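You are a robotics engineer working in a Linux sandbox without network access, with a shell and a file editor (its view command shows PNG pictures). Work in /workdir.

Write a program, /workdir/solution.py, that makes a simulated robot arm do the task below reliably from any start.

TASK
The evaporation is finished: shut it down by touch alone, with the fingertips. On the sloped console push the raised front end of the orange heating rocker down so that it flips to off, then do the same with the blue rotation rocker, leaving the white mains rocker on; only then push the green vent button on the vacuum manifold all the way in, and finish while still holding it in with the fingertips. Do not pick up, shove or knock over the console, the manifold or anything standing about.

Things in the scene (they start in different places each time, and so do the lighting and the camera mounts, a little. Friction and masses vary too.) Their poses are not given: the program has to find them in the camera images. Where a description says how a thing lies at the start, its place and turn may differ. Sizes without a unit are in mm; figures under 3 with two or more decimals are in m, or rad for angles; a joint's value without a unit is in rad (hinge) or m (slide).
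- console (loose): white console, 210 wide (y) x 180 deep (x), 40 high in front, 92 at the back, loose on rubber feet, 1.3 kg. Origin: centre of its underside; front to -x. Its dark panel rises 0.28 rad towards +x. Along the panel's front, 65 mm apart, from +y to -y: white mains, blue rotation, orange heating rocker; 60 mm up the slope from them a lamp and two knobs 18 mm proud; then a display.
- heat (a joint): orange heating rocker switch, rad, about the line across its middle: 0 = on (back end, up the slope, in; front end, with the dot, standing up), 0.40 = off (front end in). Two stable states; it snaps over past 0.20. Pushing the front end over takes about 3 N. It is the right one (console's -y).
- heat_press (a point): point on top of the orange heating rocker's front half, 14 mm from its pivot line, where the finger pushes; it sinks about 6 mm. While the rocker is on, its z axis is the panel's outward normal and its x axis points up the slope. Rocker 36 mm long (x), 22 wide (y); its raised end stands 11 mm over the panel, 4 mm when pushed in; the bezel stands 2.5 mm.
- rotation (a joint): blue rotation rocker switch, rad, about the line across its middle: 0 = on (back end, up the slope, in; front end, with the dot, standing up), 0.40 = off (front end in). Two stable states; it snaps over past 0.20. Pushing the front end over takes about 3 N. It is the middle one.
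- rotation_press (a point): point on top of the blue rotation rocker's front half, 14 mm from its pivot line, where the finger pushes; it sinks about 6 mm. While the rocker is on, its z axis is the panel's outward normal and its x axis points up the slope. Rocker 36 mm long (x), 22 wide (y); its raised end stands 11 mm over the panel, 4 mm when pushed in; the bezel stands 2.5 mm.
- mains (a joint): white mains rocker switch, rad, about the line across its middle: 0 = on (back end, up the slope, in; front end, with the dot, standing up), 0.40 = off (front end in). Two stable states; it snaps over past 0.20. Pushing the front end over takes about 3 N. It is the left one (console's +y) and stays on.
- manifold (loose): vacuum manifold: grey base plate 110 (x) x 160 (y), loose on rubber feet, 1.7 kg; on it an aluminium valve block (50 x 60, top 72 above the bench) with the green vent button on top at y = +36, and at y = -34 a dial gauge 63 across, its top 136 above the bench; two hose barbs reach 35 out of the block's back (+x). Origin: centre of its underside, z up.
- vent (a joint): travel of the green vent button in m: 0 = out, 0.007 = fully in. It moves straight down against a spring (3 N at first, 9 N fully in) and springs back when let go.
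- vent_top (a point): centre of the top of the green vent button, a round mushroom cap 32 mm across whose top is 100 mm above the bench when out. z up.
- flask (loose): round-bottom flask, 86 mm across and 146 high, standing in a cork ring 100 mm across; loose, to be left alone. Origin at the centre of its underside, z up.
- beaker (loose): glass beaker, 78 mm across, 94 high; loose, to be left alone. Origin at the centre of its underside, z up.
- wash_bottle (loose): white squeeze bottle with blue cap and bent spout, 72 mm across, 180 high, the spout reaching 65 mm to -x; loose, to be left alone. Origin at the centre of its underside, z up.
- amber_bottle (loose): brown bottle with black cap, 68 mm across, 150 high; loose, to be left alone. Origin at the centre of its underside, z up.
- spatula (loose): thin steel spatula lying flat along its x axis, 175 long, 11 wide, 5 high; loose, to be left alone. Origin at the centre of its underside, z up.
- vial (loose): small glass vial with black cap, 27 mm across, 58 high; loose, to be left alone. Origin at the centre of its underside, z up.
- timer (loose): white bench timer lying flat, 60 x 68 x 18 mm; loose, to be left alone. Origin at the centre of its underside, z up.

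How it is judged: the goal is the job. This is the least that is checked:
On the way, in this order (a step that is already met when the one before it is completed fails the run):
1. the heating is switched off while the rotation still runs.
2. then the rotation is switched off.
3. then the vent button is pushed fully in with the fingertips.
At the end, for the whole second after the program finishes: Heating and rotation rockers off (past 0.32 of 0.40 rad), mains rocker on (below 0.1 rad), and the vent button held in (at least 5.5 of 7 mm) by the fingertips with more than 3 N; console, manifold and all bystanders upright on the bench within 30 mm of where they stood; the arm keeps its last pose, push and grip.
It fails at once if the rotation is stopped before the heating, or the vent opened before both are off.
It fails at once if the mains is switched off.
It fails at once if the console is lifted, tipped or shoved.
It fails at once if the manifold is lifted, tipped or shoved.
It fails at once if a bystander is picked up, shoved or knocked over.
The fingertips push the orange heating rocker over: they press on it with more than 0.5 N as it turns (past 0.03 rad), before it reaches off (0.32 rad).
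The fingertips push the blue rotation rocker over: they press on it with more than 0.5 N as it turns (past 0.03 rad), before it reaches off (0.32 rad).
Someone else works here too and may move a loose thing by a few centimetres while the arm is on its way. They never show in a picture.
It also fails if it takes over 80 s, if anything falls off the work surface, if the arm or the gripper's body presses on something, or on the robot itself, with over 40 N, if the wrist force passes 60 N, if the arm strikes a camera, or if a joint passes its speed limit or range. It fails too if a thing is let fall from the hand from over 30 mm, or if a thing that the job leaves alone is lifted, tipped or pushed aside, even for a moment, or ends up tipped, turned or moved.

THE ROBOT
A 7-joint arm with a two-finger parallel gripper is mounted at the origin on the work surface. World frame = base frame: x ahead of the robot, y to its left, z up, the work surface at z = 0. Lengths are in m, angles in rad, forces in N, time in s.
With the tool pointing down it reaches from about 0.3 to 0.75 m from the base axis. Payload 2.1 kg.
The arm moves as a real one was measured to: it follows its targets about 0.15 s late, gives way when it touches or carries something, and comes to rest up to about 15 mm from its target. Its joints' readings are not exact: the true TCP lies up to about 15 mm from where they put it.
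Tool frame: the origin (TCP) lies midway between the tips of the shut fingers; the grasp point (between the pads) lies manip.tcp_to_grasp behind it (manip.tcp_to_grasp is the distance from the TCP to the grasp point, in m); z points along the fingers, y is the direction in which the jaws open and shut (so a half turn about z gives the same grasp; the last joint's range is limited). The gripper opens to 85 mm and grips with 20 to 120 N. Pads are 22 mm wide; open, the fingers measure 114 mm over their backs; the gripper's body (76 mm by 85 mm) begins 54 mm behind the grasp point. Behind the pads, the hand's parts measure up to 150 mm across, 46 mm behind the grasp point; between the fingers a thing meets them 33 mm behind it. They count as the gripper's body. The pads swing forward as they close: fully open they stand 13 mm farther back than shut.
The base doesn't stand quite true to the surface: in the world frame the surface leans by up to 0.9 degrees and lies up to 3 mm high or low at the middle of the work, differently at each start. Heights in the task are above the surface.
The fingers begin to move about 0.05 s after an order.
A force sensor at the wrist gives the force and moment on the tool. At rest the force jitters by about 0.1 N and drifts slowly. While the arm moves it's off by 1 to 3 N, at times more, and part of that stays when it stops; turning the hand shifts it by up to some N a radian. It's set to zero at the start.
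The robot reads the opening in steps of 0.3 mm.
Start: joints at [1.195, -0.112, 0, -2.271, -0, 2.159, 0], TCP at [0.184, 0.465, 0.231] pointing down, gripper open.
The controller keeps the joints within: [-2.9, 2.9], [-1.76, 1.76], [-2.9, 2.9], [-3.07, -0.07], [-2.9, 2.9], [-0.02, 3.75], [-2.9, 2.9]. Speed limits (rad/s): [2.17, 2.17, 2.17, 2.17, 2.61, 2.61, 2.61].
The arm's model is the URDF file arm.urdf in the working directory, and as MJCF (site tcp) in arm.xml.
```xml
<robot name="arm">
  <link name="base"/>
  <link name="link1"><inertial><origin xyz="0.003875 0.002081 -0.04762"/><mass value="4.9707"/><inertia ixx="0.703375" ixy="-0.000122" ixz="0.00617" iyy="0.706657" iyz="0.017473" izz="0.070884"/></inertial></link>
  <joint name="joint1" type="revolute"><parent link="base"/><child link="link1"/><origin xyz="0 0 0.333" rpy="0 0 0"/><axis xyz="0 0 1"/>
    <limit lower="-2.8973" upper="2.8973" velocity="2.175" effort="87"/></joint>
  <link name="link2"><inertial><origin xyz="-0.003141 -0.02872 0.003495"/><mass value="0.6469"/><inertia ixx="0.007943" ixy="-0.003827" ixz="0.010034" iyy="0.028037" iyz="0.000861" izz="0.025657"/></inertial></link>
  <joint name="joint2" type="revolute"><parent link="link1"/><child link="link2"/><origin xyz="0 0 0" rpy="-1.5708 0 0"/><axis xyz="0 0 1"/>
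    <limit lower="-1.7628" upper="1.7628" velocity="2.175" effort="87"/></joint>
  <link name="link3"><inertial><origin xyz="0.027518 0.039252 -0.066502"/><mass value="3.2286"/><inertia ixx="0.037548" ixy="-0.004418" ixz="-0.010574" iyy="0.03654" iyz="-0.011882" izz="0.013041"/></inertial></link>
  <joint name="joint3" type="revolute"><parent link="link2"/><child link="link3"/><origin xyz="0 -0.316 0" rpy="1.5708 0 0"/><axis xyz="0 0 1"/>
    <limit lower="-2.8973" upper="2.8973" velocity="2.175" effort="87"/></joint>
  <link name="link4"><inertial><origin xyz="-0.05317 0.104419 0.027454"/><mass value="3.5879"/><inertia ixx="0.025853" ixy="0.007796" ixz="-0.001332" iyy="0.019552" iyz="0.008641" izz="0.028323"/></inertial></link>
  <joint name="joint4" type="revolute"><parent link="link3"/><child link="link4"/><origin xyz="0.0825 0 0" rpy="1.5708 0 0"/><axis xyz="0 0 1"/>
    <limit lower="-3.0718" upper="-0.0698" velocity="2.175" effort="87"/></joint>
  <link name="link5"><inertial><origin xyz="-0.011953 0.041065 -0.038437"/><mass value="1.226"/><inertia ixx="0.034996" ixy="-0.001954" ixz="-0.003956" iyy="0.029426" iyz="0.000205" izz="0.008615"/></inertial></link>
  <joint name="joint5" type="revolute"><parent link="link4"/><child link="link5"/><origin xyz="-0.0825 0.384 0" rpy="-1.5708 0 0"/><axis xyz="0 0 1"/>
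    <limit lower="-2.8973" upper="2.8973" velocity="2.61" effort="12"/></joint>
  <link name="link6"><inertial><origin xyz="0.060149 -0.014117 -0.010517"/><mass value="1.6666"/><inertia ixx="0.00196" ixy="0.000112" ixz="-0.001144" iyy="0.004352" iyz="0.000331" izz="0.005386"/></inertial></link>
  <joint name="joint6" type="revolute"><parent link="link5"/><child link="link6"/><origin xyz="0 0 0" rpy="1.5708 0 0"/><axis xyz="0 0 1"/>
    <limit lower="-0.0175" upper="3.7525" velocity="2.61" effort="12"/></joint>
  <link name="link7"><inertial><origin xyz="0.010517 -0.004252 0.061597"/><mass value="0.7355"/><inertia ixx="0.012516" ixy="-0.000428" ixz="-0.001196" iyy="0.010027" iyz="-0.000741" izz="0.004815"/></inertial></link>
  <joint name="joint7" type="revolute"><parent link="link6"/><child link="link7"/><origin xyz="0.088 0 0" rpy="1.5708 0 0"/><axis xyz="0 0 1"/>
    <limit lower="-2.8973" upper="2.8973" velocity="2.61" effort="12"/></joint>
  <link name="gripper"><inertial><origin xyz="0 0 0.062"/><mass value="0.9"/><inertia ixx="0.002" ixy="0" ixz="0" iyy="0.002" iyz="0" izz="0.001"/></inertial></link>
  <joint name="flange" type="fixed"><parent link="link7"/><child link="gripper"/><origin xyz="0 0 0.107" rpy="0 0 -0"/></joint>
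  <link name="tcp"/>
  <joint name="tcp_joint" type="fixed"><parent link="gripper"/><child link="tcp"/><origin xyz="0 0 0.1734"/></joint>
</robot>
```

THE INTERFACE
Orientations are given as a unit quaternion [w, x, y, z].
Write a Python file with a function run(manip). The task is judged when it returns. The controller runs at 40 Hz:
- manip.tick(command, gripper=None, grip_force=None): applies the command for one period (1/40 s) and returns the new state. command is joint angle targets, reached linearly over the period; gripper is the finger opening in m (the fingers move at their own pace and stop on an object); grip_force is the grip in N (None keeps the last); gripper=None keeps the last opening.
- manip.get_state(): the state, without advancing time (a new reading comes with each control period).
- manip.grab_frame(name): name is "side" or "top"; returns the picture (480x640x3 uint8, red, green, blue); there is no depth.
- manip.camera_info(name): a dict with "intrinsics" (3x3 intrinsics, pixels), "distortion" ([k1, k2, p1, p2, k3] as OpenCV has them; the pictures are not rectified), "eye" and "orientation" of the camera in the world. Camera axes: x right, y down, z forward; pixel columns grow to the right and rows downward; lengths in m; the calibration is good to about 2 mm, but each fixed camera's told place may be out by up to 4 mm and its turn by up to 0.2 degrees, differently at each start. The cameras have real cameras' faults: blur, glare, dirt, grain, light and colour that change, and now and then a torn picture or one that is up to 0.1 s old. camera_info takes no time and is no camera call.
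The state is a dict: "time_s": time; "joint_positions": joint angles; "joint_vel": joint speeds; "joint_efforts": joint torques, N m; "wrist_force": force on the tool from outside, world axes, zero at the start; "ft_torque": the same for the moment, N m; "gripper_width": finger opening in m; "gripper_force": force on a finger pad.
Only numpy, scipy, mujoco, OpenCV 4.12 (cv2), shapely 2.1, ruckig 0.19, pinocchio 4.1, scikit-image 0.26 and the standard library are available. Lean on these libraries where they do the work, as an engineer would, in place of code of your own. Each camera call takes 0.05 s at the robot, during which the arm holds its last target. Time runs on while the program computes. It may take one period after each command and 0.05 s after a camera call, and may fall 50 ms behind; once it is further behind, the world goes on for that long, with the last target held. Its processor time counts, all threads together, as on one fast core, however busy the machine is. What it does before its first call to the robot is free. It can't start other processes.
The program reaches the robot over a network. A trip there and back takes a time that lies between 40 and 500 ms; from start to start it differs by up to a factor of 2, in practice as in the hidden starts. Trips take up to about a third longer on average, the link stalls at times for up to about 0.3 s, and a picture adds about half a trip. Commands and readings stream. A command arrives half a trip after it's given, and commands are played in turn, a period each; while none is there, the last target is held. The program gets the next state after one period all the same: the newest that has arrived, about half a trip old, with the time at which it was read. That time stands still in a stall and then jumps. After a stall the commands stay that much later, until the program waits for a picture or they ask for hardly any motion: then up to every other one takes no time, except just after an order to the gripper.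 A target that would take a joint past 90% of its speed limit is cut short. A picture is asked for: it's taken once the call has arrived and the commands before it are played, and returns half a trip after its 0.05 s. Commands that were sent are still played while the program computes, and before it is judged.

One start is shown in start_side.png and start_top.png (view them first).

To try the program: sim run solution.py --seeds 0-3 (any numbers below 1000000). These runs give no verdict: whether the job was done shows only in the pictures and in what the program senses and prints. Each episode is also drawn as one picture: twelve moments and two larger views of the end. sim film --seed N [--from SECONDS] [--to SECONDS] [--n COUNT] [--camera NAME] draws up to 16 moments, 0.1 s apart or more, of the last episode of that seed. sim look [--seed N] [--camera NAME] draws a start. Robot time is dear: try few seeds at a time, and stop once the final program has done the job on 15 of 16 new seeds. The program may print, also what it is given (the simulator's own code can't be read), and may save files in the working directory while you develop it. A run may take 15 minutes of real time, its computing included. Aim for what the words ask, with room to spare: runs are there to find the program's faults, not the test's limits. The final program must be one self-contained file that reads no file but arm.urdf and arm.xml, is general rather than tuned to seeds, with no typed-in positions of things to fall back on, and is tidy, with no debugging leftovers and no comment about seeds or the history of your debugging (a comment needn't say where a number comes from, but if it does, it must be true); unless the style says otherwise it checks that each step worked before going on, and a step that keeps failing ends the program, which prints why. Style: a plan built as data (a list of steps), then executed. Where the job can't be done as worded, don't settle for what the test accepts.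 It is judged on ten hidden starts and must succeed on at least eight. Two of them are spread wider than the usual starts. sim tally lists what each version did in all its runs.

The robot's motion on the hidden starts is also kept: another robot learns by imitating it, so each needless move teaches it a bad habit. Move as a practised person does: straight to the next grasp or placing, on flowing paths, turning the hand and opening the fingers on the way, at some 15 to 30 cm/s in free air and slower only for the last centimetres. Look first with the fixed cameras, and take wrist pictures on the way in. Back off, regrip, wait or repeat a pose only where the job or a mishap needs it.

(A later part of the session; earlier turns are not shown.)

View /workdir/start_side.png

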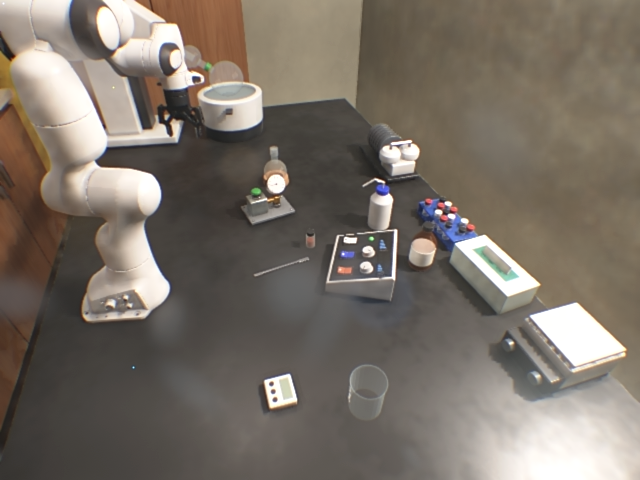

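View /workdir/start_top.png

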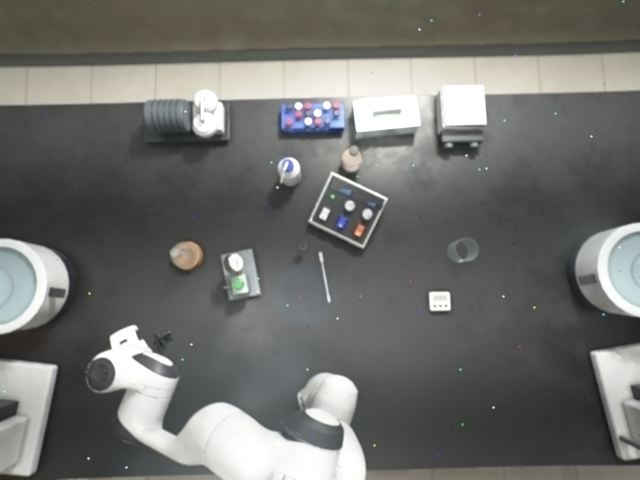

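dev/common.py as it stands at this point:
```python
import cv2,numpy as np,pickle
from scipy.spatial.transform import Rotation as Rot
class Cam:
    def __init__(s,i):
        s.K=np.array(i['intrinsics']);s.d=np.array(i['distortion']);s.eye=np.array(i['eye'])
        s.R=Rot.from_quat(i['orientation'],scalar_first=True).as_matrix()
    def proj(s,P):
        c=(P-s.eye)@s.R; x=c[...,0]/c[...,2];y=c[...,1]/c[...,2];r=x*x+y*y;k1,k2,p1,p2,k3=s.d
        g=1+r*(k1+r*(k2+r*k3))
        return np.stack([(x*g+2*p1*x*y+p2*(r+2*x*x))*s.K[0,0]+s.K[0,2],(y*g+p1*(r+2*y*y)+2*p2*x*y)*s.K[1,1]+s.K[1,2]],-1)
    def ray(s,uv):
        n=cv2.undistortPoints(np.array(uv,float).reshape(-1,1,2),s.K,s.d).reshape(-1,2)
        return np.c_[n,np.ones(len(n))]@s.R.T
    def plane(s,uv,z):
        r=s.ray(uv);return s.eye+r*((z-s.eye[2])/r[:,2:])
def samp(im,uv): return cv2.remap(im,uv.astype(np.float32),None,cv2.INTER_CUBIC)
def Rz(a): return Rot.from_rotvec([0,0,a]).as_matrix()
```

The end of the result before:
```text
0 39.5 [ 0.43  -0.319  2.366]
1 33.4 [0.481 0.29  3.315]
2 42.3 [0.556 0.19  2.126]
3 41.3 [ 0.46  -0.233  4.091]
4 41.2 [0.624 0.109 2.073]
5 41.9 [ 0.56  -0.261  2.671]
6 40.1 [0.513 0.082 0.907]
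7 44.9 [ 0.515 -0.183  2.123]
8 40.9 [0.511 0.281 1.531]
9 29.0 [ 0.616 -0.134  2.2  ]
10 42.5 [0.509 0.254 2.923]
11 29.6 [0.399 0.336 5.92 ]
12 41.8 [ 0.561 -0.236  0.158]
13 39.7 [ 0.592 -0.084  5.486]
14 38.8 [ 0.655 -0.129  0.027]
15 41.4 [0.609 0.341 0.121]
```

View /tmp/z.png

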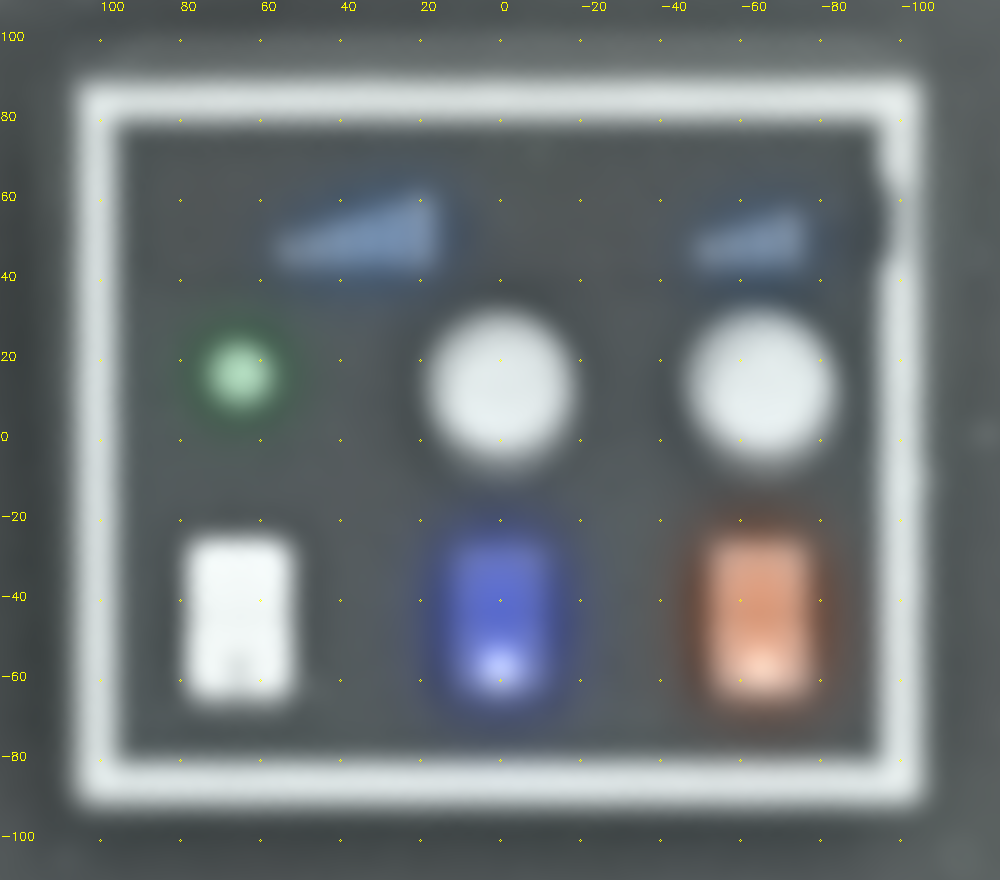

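```bash
cd /workdir; cat > dev/explore.py <<'E'
import pickle, numpy as np, pinocchio as pin
from scipy.spatial.transform import Rotation as Rot, Slerp
M=pin.buildModelFromUrdf('arm.urdf');Dt=M.createData();F=M.getFrameId('tcp')
def fk(q):
    pin.framesForwardKinematics(M,Dt,q);T=Dt.oMf[F];return T.translation.copy(),T.rotation.copy()
def ik(p,R,q):
    q=q.copy()
    for _ in range(8):
        a,B=fk(q);J=pin.computeFrameJacobian(M,Dt,q,F,pin.LOCAL_WORLD_ALIGNED)
        e=np.r_[p-a,pin.log3(R@B.T)];Ji=J.T@np.linalg.inv(J@J.T+1e-5*np.eye(6))
        n=np.zeros(7);n[2]=-.05*q[2]
        q+=Ji@e+(np.eye(7)-Ji@J)@n
    return q
def run(manip):
    L={'info':{c:manip.camera_info(c) for c in('side','top')},'log':[],'pics':[]}
    S={'q':manip.get_state()['joint_positions'].copy(),'tag':''};S['p'],S['R']=fk(S['q'])
    def tick(p,R):
        S['q']=ik(p,R,S['q']);S['p']=p;S['R']=R;s=manip.tick(S['q'],0.,60);L['log'].append((S['tag'],S['q'].copy(),s));return s
    def pic():
        for c in('side','top'):
            im=manip.grab_frame(c);L['pics'].append((c,im,manip.get_state()))
    def go(p,R,T,hold=0):
        p0=S['p'];sl=Slerp([0,1],Rot.from_matrix([S['R'],R]));n=int(T*40)
        for i in range(1,n+1):
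            t=i/n;s=t**3*(10-15*t+6*t*t);tick(p0+(p-p0)*s,sl(min(s,1)).as_matrix())
        for i in range(hold):s=tick(p,R)
    down=lambda a:Rot.from_euler('xz',[np.pi,a]).as_matrix()
    pic()
    go(np.array([.42,-.2,.23]),down(1.2),3,12);pic()
    for a in(.6,0,-.6,-1.2,-1.8):
        go(S['p'],down(a),.8,10);pic()
    x,y,a=.43,-.319,2.366
    C=Rot.from_euler('yz',[-.28,a]).as_matrix();o=np.array([x,y,.066])
    R=C@down(np.pi)
    for k,yy in enumerate((-.065,0)):
        P=o+C@[-.045-.015,yy,.011];S['tag']=f'go{k}'
        go(P+C[:,2]*.03,R,1.5,12);pic()
        f0=manip.get_state()['wrist_force'];S['tag']=f'press{k}'
        for i in range(200):
            s=tick(S['p']-C[:,2]*.015/40,R)
            if (s['wrist_force']-f0)@C[:,2]>8:break
        for i in range(20):tick(S['p'],R)
        pic();S['tag']=f'up{k}'
        go(P+C[:,2]*.03,R,.8)
    go(S['p']+[0,0,.12],R,1,10);pic()
    pickle.dump(L,open('data/ex0.pkl','wb'))
E
sim run dev/explore.py --seeds 0
cat > dev/v1.py <<'E'
import os;os.chdir('/workdir')
from common import *;from explore import fk
L=pickle.load(open('data/ex0.pkl','rb'))
for c in('side','top'):
    cam=Cam(L['info'][c]);I=[]
    for n,im,s in L['pics'][2:]:
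        if n!=c:continue
        p,R=fk(s['joint_positions']);u=cam.proj(p-R[:,2]*(.09 if c=='side' else .15)).round().astype(int)
        k=3;h=80
        pad=cv2.copyMakeBorder(im,100,100,100,100,0)
        z=cv2.resize(pad[u[1]-h+100:u[1]+h+100,u[0]-h+100:u[0]+h+100,::-1],None,fx=k,fy=k,interpolation=cv2.INTER_CUBIC)
        for d in(0,.1734,.2804):
            v=(cam.proj(p-R[:,2]*d)-u+h+.5)*k-.5;cv2.circle(z,tuple(v.round().astype(int)),2,(0,0,255),-1)
        I.append(z)
    I.append(I[0]*0)
    cv2.imwrite(f'/tmp/{c}.png',np.vstack([np.hstack(I[i:i+4]) for i in(0,4,8)]))
for i,(t,q,s) in enumerate(L['log']):
    if t[:2] in('pr','up') and i%4==0:print(t,round(s['time_s'],2),(fk(q)[0]*1e3).round(1),(fk(s['joint_positions'])[0]*1e3).round(1),s['wrist_force'].round(1),s['ft_torque'].round(2),round(s['gripper_width'],4))
E
python dev/v1.py; python -c "import matplotlib"
```

View /tmp/side.png

View /tmp/top.png

```text
seed 0: ran (38.47 s)
  peaks (forces smoothed over 0.04 s; joint_speed as a share of its limit): {'wrist_N': 2.55, 'joint_speed': 0.56}
seed 0 drawn, picture: /workdir/pics/film_17_0.png
1 run
press0 17.84 [ 524.5 -320.7   87.7] [ 526.7 -321.7   84.9] [ 0.5 -1.8 -0.5] [-0.39 -0.26 -0.  ] 0.0
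press0 17.94 [ 524.3 -320.4   86.3] [ 526.7 -321.7   84.9] [ 0.5 -1.9 -0.5] [-0.38 -0.26 -0.01] 0.0
press0 17.96 [ 524.  -320.1   84.9] [ 526.7 -321.7   84.9] [ 0.6 -1.9 -0.6] [-0.4  -0.26 -0.01] 0.0
press0 18.06 [ 523.7 -319.8   83.4] [ 526.7 -321.7   84.9] [ 0.6 -1.9 -0.6] [-0.39 -0.27 -0.01] 0.0
press0 18.22 [ 523.4 -319.5   82. ] [ 526.6 -321.6   84.8] [ 0.4 -2.2 -0.4] [-0.39 -0.25  0.  ] 0.0
press0 18.32 [ 523.1 -319.2   80.5] [ 526.3 -321.4   83.9] [ 0.9 -2.   0. ] [-0.39 -0.27 -0.02] 0.0
press0 18.38 [ 522.8 -318.9   79.1] [ 526.1 -321.3   83.2] [ 0.8 -1.7  0.2] [-0.4  -0.27 -0.02] 0.0
press0 18.54 [ 522.5 -318.6   77.6] [ 525.2 -320.7   80.7] [ 0.4 -1.8  0.1] [-0.39 -0.27 -0.02] 0.0
press0 18.64 [ 522.2 -318.4   76.2] [ 524.9 -320.5   79.7] [ 0.4 -1.6 -0.3] [-0.39 -0.27 -0.01] 0.0
press0 18.73 [ 521.9 -318.1   74.8] [ 524.7 -320.4   79.2] [ 0.5 -1.7 -0.3] [-0.4  -0.27 -0.02] 0.0
press0 18.79 [ 521.6 -317.8   73.3] [ 524.5 -320.3   78.7] [ 0.8 -1.8 -0. ] [-0.4  -0.28 -0.01] 0.0
press0 18.87 [ 521.3 -317.5   71.9] [ 524.3 -320.1   78. ] [ 0.6 -1.5 -0.4] [-0.39 -0.28 -0.02] 0.0
press0 18.97 [ 521.  -317.2   70.4] [ 523.9 -319.9   76.8] [ 0.6 -1.7 -0.5] [-0.39 -0.28 -0.02] 0.0
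press0 19.12 [ 520.7 -316.9   69. ] [ 523.1 -319.4   74.6] [ 0.5 -1.9  0.1] [-0.4  -0.28 -0.02] 0.0
press0 19.21 [ 520.4 -316.6   67.6] [ 522.7 -319.1   73.4] [ 0.4 -1.7 -0.1] [-0.39 -0.29 -0.02] 0.0
press0 19.29 [ 520.1 -316.3   66.1] [ 522.3 -318.9   72.4] [ 0.4 -1.9 -0.5] [-0.4  -0.3  -0.02] 0.0
press0 19.43 [ 519.8 -316.    64.7] [ 521.7 -318.5   70.8] [ 0.7 -1.7 -0.5] [-0.4  -0.29 -0.01] 0.0
press0 19.52 [ 519.5 -315.7   63.2] [ 521.2 -318.2   69.6] [ 0.8 -1.9 -0. ] [-0.41 -0.31 -0.02] 0.0
press0 19.64 [ 519.2 -315.5   61.8] [ 520.3 -317.6   68. ] [ 0.7 -1.3 -0.1] [-0.4  -0.31 -0.01] 0.0
press0 19.74 [ 518.9 -315.2   60.4] [ 519.5 -317.1   66.8] [ 0.4 -1.9 -0.1] [-0.42 -0.31 -0.01] 0.0
press0 19.78 [ 518.6 -314.9   58.9] [ 519.2 -316.9   66.3] [ 0.8 -1.8 -0.3] [-0.42 -0.31 -0.02] 0.0
press0 19.88 [ 518.3 -314.6   57.5] [ 518.5 -316.5   65.2] [ 0.2 -2.2 -0.7] [-0.42 -0.32 -0.01] 0.0
press0 20.04 [ 518.  -314.3   56. ] [ 517.3 -315.6   63.2] [ 0.4 -1.9 -0.2] [-0.41 -0.31 -0.01] 0.0
press0 20.12 [ 517.7 -314.    54.6] [ 516.9 -315.3   62.1] [ 0.7 -2.  -0.1] [-0.41 -0.32 -0.02] 0.0
press0 20.2 [ 517.4 -313.7   53.1] [ 516.6 -315.    61. ] [ 0.7 -2.  -0. ] [-0.42 -0.32 -0.01] 0.0
press0 20.33 [ 517.1 -313.4   51.7] [ 516.2 -314.7   59. ] [ 0.8 -2.  -0.3] [-0.42 -0.32 -0.02] 0.0
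press0 20.43 [ 516.9 -313.1   50.3] [ 515.9 -314.4   57.5] [ 0.7 -1.8 -0.2] [-0.43 -0.34 -0.01] 0.0
press0 20.54 [ 516.6 -312.8   48.8] [ 515.6 -314.1   56. ] [ 0.8 -1.9 -0. ] [-0.43 -0.33 -0.02] 0.0
press0 20.61 [ 516.3 -312.6   47.4] [ 515.3 -313.9   55. ] [ 1.1 -1.7 -0.5] [-0.43 -0.33 -0.02] 0.0
press0 20.74 [ 516.  -312.3   45.9] [ 514.9 -313.6   53.1] [ 0.3 -1.9 -0.8] [-0.42 -0.33 -0.01] 0.0
press0 20.82 [ 515.7 -312.    44.5] [ 514.7 -313.4   52. ] [ 0.4 -1.9 -0.4] [-0.42 -0.32 -0.02] 0.0
press0 20.92 [ 515.4 -311.7   43.1] [ 514.4 -313.1   50.6] [ 0.3 -2.  -0.8] [-0.43 -0.32 -0.01] 0.0
press0 21.03 [ 515.1 -311.4   41.6] [ 514.  -312.8   48.9] [ 0.5 -1.7 -0.3] [-0.41 -0.32 -0.01] 0.0
press0 21.14 [ 514.8 -311.1   40.2] [ 513.7 -312.5   47.4] [ 0.6 -1.5 -0.1] [-0.42 -0.33 -0.01] 0.0
press0 21.23 [ 514.5 -310.8   38.7] [ 513.4 -312.3   46. ] [ 1.2 -1.9 -0.2] [-0.42 -0.33 -0.01] 0.0
press0 21.29 [ 514.2 -310.5   37.3] [ 513.2 -312.1   45.2] [ 0.7 -1.3 -0.4] [-0.42 -0.33 -0.01] 0.0
press0 21.4 [ 513.9 -310.2   35.8] [ 512.9 -311.8   43.6] [ 0.7 -1.3 -0.2] [-0.41 -0.32 -0.02] 0.0
press0 21.52 [ 513.6 -309.9   34.4] [ 512.5 -311.5   41.8] [ 0.3 -1.4 -0.4] [-0.41 -0.33 -0.01] 0.0
press0 21.64 [ 513.3 -309.6   33. ] [ 512.1 -311.2   40.1] [ 0.8 -1.4 -0.6] [-0.42 -0.32 -0.01] 0.0
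press0 21.74 [ 513.  -309.4   31.5] [ 511.8 -310.9   38.7] [ 0.7 -1.7 -0.4] [-0.42 -0.32 -0.01] 0.0
press0 21.84 [ 512.7 -309.1   30.1] [ 511.5 -310.6   37.3] [ 1.2 -1.6  0.1] [-0.42 -0.33 -0.01] 0.0
press0 21.93 [ 512.4 -308.8   28.6] [ 511.3 -310.4   36.1] [ 0.8 -1.5  0.3] [-0.42 -0.33 -0.01] 0.0
press0 21.98 [ 512.1 -308.5   27.2] [ 511.1 -310.2   35.2] [ 0.4 -1.8 -0.2] [-0.41 -0.32 -0.  ] 0.0
press0 22.13 [ 511.8 -308.2   25.8] [ 510.6 -309.8   33.1] [ 0.7 -1.9 -0.3] [-0.42 -0.33 -0.01] 0.0
press0 22.15 [ 511.5 -307.9   24.3] [ 510.6 -309.8   32.8] [ 0.6 -1.7 -0.6] [-0.41 -0.32 -0.01] 0.0
press0 22.15 [ 511.2 -307.6   22.9] [ 510.6 -309.8   32.8] [ 0.6 -1.7 -0.6] [-0.41 -0.32 -0.01] 0.0
press0 22.43 [ 510.9 -307.3   21.4] [ 509.7 -309.    28.7] [ 0.8 -1.4 -0.2] [-0.41 -0.33 -0.02] 0.0
press0 22.53 [ 510.6 -307.    20. ] [ 509.4 -308.8   27.5] [ 0.7 -1.6 -0.5] [-0.42 -0.33 -0.03] 0.0
press0 22.63 [ 510.3 -306.7   18.5] [ 509.4 -308.7   26.9] [ 0.5 -2.  -0.3] [-0.42 -0.33 -0.  ] 0.0
press0 22.73 [ 510.  -306.5   17.1] [ 509.2 -308.6   26.1] [ 0.5 -1.8  0.1] [-0.42 -0.33 -0.  ] 0.0
press0 22.84 [ 510.  -306.4   16.7] [ 508.8 -308.2   24.6] [ 1.1 -1.5 -0.4] [-0.42 -0.33 -0.  ] 0.0
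press0 22.94 [ 510.  -306.4   16.7] [ 508.4 -307.9   22.9] [ 0.4 -1.3 -0.1] [-0.42 -0.33 -0.01] 0.0
press0 23.04 [ 510.  -306.4   16.7] [ 508.1 -307.6   21.3] [ 0.5 -2.1 -0.1] [-0.43 -0.32 -0.01] 0.0
press0 23.12 [ 510.  -306.4   16.7] [ 507.9 -307.4   20.2] [ 0.5 -1.7 -0.2] [-0.42 -0.32 -0.02] 0.0
press0 23.22 [ 510.  -306.4   16.7] [ 507.6 -307.2   18.8] [ 0.5 -1.6 -0.2] [-0.4  -0.32 -0.02] 0.0
up0 24.06 [ 510.1 -306.5   17.3] [ 507.3 -306.9   16.6] [ 0.6 -1.8 -0.4] [-0.42 -0.32 -0.01] 0.0
up0 24.34 [ 511.1 -307.4   22. ] [ 507.3 -306.9   16.6] [ 0.7 -2.  -0.3] [-0.41 -0.33 -0.03] 0.0
up0 24.44 [ 513.3 -309.7   33. ] [ 507.3 -306.9   16.6] [ 0.6 -1.8 -0.3] [-0.42 -0.32 -0.01] 0.0
up0 24.5 [ 516.5 -312.8   48.6] [ 507.3 -306.9   16.6] [ 0.7 -1.9 -0.3] [-0.41 -0.32 -0.01] 0.0
up0 24.64 [ 519.9 -316.1   65.2] [ 507.3 -306.9   16.6] [ 0.6 -1.8 -0.4] [-0.41 -0.32 -0.02] 0.0
up0 24.72 [ 522.7 -318.9   78.8] [ 507.7 -307.2   16.9] [-0.5 -1.7 -1.3] [-0.39 -0.28 -0.  ] 0.0
up0 24.82 [ 524.3 -320.5   86.7] [ 510.2 -308.8   19.7] [-0.3 -1.7 -1.9] [-0.4  -0.29 -0.01] 0.0
up0 24.92 [ 524.8 -320.9   88.8] [ 515.5 -312.1   26.8] [ 0.8 -1.5 -2.1] [-0.42 -0.3  -0.02] 0.0
press1 27.74 [ 479.  -367.1   87.7] [ 487.1 -370.5   82. ] [ 0.7 -1.8 -0.5] [-0.41 -0.27 -0.01] 0.0
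press1 27.88 [ 478.7 -366.8   86.3] [ 487.1 -370.5   82. ] [ 0.8 -1.7 -0.6] [-0.41 -0.28 -0.02] 0.0
press1 27.98 [ 478.4 -366.5   84.9] [ 487.1 -370.5   82. ] [ 0.6 -1.8 -0.5] [-0.4  -0.28 -0.01] 0.0
press1 28.08 [ 478.2 -366.2   83.4] [ 487.1 -370.4   81.9] [ 1.2 -1.8 -0.3] [-0.41 -0.29 -0.02] 0.0
press1 28.13 [ 477.9 -365.9   82. ] [ 486.8 -370.3   81.7] [ 0.8 -1.5 -0.2] [-0.41 -0.28 -0.01] 0.0
press1 28.22 [ 477.6 -365.6   80.5] [ 486.2 -369.8   81.1] [ 0.4 -1.5 -0.4] [-0.43 -0.28 -0.01] 0.0
press1 28.36 [ 477.3 -365.3   79.1] [ 484.7 -368.7   79.6] [ 0.7 -1.6 -0. ] [-0.42 -0.27 -0.02] 0.0
press1 28.42 [ 477.  -365.1   77.6] [ 484.2 -368.2   79.1] [ 0.2 -1.9  0.2] [-0.42 -0.28 -0.02] 0.0
press1 28.42 [ 476.7 -364.8   76.2] [ 484.2 -368.2   79.1] [ 0.2 -1.9  0.2] [-0.42 -0.28 -0.02] 0.0
press1 28.66 [ 476.4 -364.5   74.8] [ 481.8 -366.4   76.8] [ 1.  -1.9  0. ] [-0.42 -0.28 -0.02] 0.0
press1 28.77 [ 476.1 -364.2   73.3] [ 481.2 -365.9   76.2] [ 0.6 -1.8 -0.4] [-0.42 -0.29 -0.02] 0.0
press1 28.85 [ 475.8 -363.9   71.9] [ 481.2 -365.9   76.2] [ 0.9 -1.6 -0.2] [-0.42 -0.3  -0.02] 0.0
press1 28.97 [ 475.5 -363.6   70.4] [ 481.  -365.8   76. ] [ 1.2 -1.5  0. ] [-0.43 -0.3  -0.01] 0.0
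press1 29.05 [ 475.2 -363.3   69. ] [ 480.5 -365.3   75.5] [ 0.8 -1.6  0. ] [-0.45 -0.3  -0.01] 0.0
press1 29.15 [ 474.9 -363.    67.6] [ 479.5 -364.5   74.5] [ 1.1 -2.2 -0.2] [-0.43 -0.3  -0.02] 0.0
press1 29.27 [ 474.6 -362.7   66.1] [ 478.1 -363.5   73.3] [ 0.6 -2.  -0.3] [-0.44 -0.3  -0.03] 0.0
press1 29.35 [ 474.3 -362.4   64.7] [ 477.4 -362.9   72.6] [ 0.7 -1.7  0.3] [-0.44 -0.3  -0.01] 0.0
press1 29.45 [ 474.  -362.2   63.2] [ 476.6 -362.3   71.7] [ 0.6 -1.8 -0.2] [-0.45 -0.3  -0.01] 0.0
press1 29.52 [ 473.7 -361.9   61.8] [ 476.2 -362.    70.9] [ 0.4 -1.2 -0.7] [-0.44 -0.3  -0.01] 0.0
press1 29.68 [ 473.4 -361.6   60.4] [ 475.3 -361.4   68.9] [ 0.5 -1.7 -0.8] [-0.45 -0.31 -0.01] 0.0
press1 29.78 [ 473.1 -361.3   58.9] [ 474.9 -361.1   67.7] [ 0.5 -1.2 -0.1] [-0.44 -0.31 -0.01] 0.0
press1 29.88 [ 472.8 -361.    57.5] [ 474.4 -360.7   66.5] [ 0.8 -1.8 -0.5] [-0.43 -0.3  -0.01] 0.0
press1 29.98 [ 472.5 -360.7   56. ] [ 473.9 -360.4   65.4] [ 0.9 -1.2 -0.5] [-0.44 -0.3  -0.01] 0.0
press1 30.07 [ 472.2 -360.4   54.6] [ 473.4 -360.1   64.2] [ 0.9 -1.9 -0.2] [-0.43 -0.3  -0.  ] 0.0
press1 30.14 [ 471.9 -360.1   53.1] [ 473.1 -359.9   63.3] [ 0.5 -1.9  0.2] [-0.44 -0.31 -0.02] 0.0
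press1 30.15 [ 471.6 -359.8   51.7] [ 473.1 -359.9   63.2] [ 0.4 -1.9  0. ] [-0.44 -0.31 -0.01] 0.0
press1 30.29 [ 471.3 -359.5   50.3] [ 472.5 -359.5   61.2] [ 1.  -1.6 -0.3] [-0.44 -0.31 -0.02] 0.0
press1 30.48 [ 471.  -359.3   48.8] [ 471.9 -359.1   58.5] [ 0.6 -1.9 -0.4] [-0.45 -0.3  -0.01] 0.0
press1 30.57 [ 470.8 -359.    47.4] [ 471.6 -358.9   57.1] [ 0.7 -2.3 -0.1] [-0.44 -0.3  -0.02] 0.0
press1 30.68 [ 470.5 -358.7   45.9] [ 471.2 -358.7   55.6] [ 0.5 -2.  -0.1] [-0.43 -0.31 -0.  ] 0.0
press1 30.77 [ 470.2 -358.4   44.5] [ 470.9 -358.4   54.2] [ 0.4 -1.4 -0.2] [-0.44 -0.3  -0.01] 0.0
press1 30.88 [ 469.9 -358.1   43.1] [ 470.6 -358.2   52.7] [ 0.5 -1.8 -0.1] [-0.44 -0.3  -0.01] 0.0
press1 30.98 [ 469.6 -357.8   41.6] [ 470.2 -357.9   51.2] [ 0.6 -1.9  0.1] [-0.44 -0.29 -0.01] 0.0
press1 30.99 [ 469.3 -357.5   40.2] [ 470.2 -357.9   51. ] [ 0.6 -1.7  0.1] [-0.45 -0.31 -0.01] 0.0
press1 31.09 [ 469.  -357.2   38.7] [ 469.9 -357.6   49.6] [ 0.8 -2.  -0.3] [-0.45 -0.31 -0.01] 0.0
press1 31.27 [ 468.7 -356.9   37.3] [ 469.3 -357.1   46.9] [ 0.8 -1.4 -0.8] [-0.43 -0.31 -0.01] 0.0
press1 31.36 [ 468.4 -356.6   35.8] [ 469.1 -356.9   45.7] [ 0.6 -1.8 -0.3] [-0.44 -0.32 -0.02] 0.0
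press1 31.45 [ 468.1 -356.3   34.4] [ 468.8 -356.6   44.4] [ 0.5 -1.9  0. ] [-0.44 -0.3  -0.02] 0.0
press1 31.55 [ 467.8 -356.1   33. ] [ 468.5 -356.3   43. ] [ 0.7 -1.8  0. ] [-0.43 -0.3  -0.01] 0.0
press1 31.66 [ 467.5 -355.8   31.5] [ 468.2 -356.    41.4] [ 0.8 -1.6 -0.3] [-0.44 -0.3  -0.01] 0.0
press1 31.75 [ 467.2 -355.5   30.1] [ 467.9 -355.8   40.1] [ 0.5 -1.4 -0. ] [-0.44 -0.31 -0.01] 0.0
press1 31.82 [ 466.9 -355.2   28.6] [ 467.7 -355.6   39.1] [ 1.1 -1.7 -0.1] [-0.44 -0.3  -0.02] 0.0
press1 31.82 [ 466.6 -354.9   27.2] [ 467.7 -355.6   39.1] [ 1.1 -1.7 -0.1] [-0.44 -0.3  -0.02] 0.0
press1 32.08 [ 466.3 -354.6   25.8] [ 466.8 -354.9   35.3] [ 0.7 -1.7 -0.1] [-0.44 -0.31 -0.02] 0.0
press1 32.17 [ 466.  -354.3   24.3] [ 466.6 -354.6   34. ] [ 0.5 -1.8  0.2] [-0.43 -0.31 -0.01] 0.0
press1 32.28 [ 465.7 -354.    22.9] [ 466.2 -354.3   32.4] [ 0.9 -1.8 -0.5] [-0.43 -0.31 -0.01] 0.0
press1 32.38 [ 465.4 -353.7   21.4] [ 465.9 -354.    31. ] [ 0.8 -1.9 -0.2] [-0.43 -0.32 -0.01] 0.0
press1 32.48 [ 465.1 -353.4   20. ] [ 465.6 -353.8   29.6] [ 0.7 -1.5  0.3] [-0.43 -0.3  -0.  ] 0.0
press1 32.58 [ 464.8 -353.2   18.5] [ 465.3 -353.5   28.2] [ 0.6 -1.9  0. ] [-0.44 -0.31 -0.01] 0.0
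press1 32.64 [ 464.5 -352.9   17.1] [ 465.1 -353.3   27.2] [ 0.7 -2.2  0. ] [-0.43 -0.31 -0.01] 0.0
press1 32.78 [ 464.5 -352.8   16.7] [ 464.8 -352.9   25.3] [ 0.8 -1.5  1. ] [-0.36 -0.27 -0.04] 0.0
press1 32.83 [ 464.5 -352.8   16.7] [ 464.7 -352.6   24.9] [ 0.9 -1.6  0.7] [-0.35 -0.29 -0.05] 0.0
press1 32.92 [ 464.5 -352.8   16.7] [ 464.6 -352.1   24. ] [ 0.8 -1.4  0.6] [-0.35 -0.28 -0.04] 0.0
press1 33.08 [ 464.5 -352.8   16.7] [ 464.  -351.6   21.8] [ 0.8 -1.1  0.8] [-0.36 -0.28 -0.04] 0.0
press1 33.17 [ 464.5 -352.8   16.7] [ 463.7 -351.4   20.5] [ 1.3 -1.3  0.1] [-0.39 -0.32 -0.02] 0.0
up1 34.19 [ 464.6 -352.9   17.3] [ 463.1 -351.    16.6] [ 0.7 -1.5 -0.4] [-0.38 -0.32 -0.04] -0.0
up1 34.3 [ 465.5 -353.9   22. ] [ 463.1 -351.    16.6] [ 0.8 -1.5 -0.5] [-0.39 -0.33 -0.03] -0.0
up1 34.38 [ 467.8 -356.1   33. ] [ 463.1 -351.    16.6] [ 0.8 -1.5 -0.5] [-0.39 -0.33 -0.04] -0.0
up1 34.39 [ 471.  -359.2   48.6] [ 463.1 -351.    16.6] [ 0.7 -1.5 -0.4] [-0.39 -0.32 -0.03] -0.0
up1 34.58 [ 474.4 -362.5   65.2] [ 463.1 -351.    16.6] [ 0.8 -1.6 -0.5] [-0.39 -0.32 -0.04] -0.0
up1 34.69 [ 477.2 -365.3   78.8] [ 463.2 -351.1   16.6] [ 0.6 -1.5 -0.4] [-0.38 -0.32 -0.03] -0.0
up1 34.77 [ 478.8 -366.9   86.7] [ 463.5 -351.4   16.9] [ 0.8 -1.2 -0.4] [-0.39 -0.3  -0.04] -0.0
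up1 34.86 [ 479.3 -367.3   88.8] [ 465.3 -352.7   18.8] [ 0.   0.2 -1.5] [-0.34 -0.27 -0.03] -0.0
up1 34.95 [ 479.3 -367.3   89.3] [ 470.8 -357.    26.2] [ 0.3 -2.3 -1.5] [-0.45 -0.3  -0.02] 0.0
up1 35.1 [ 479.3 -367.3   93.7] [ 480.  -363.7   51.4] [ 2.1 -2.9 -0.2] [-0.41 -0.3  -0.02] 0.0
up1 35.17 [ 479.3 -367.3  104.6] [ 483.  -365.7   65.8] [ 1.1 -2.9  0.9] [-0.4  -0.28 -0.02] 0.0
up1 35.29 [ 479.3 -367.3  121.8] [ 485.2 -367.5   82. ] [-0.5 -2.   2.2] [-0.38 -0.25 -0.01] 0.0
up1 35.38 [ 479.3 -367.3  143.2] [ 485.2 -367.8   86.3] [ 1.  -1.9  0.9] [-0.39 -0.23 -0.02] 0.0
up1 35.5 [ 479.3 -367.3  165.4] [ 484.3 -367.4   86.2] [ 0.5 -2.  -0.1] [-0.39 -0.23 -0.01] 0.0
up1 35.57 [ 479.3 -367.3  185.1] [ 484.2 -367.3   86.4] [ 0.7 -2.1 -0.9] [-0.41 -0.23 -0.  ] 0.0
up1 35.65 [ 479.3 -367.3  199.4] [ 484.6 -367.7   89.2] [ 0.7 -1.5 -2.1] [-0.43 -0.27 -0.02] 0.0
up1 35.79 [ 479.3 -367.3  206.9] [ 486.7 -369.1  107.8] [ 1.6 -0.7 -2.4] [-0.45 -0.28 -0.01] 0.0
up1 35.83 [ 479.3 -367.3  208.8] [ 487.3 -369.4  116.8] [ 1.1  0.1 -2.1] [-0.45 -0.3  -0.02] 0.0
up1 35.99 [ 479.3 -367.3  208.8] [ 487.7 -369.5  157.3] [ 1.1 -2.9 -0.1] [-0.4  -0.25 -0.02] 0.0
up1 36.08 [ 479.3 -367.3  208.8] [ 486.9 -368.8  178.9] [ 0.3 -1.1  1.3] [-0.38 -0.23 -0.01] 0.0
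Traceback (most recent call last):
  File "<string>", line 1, in <module>
    import matplotlib
ModuleNotFoundError: No module named 'matplotlib'
```

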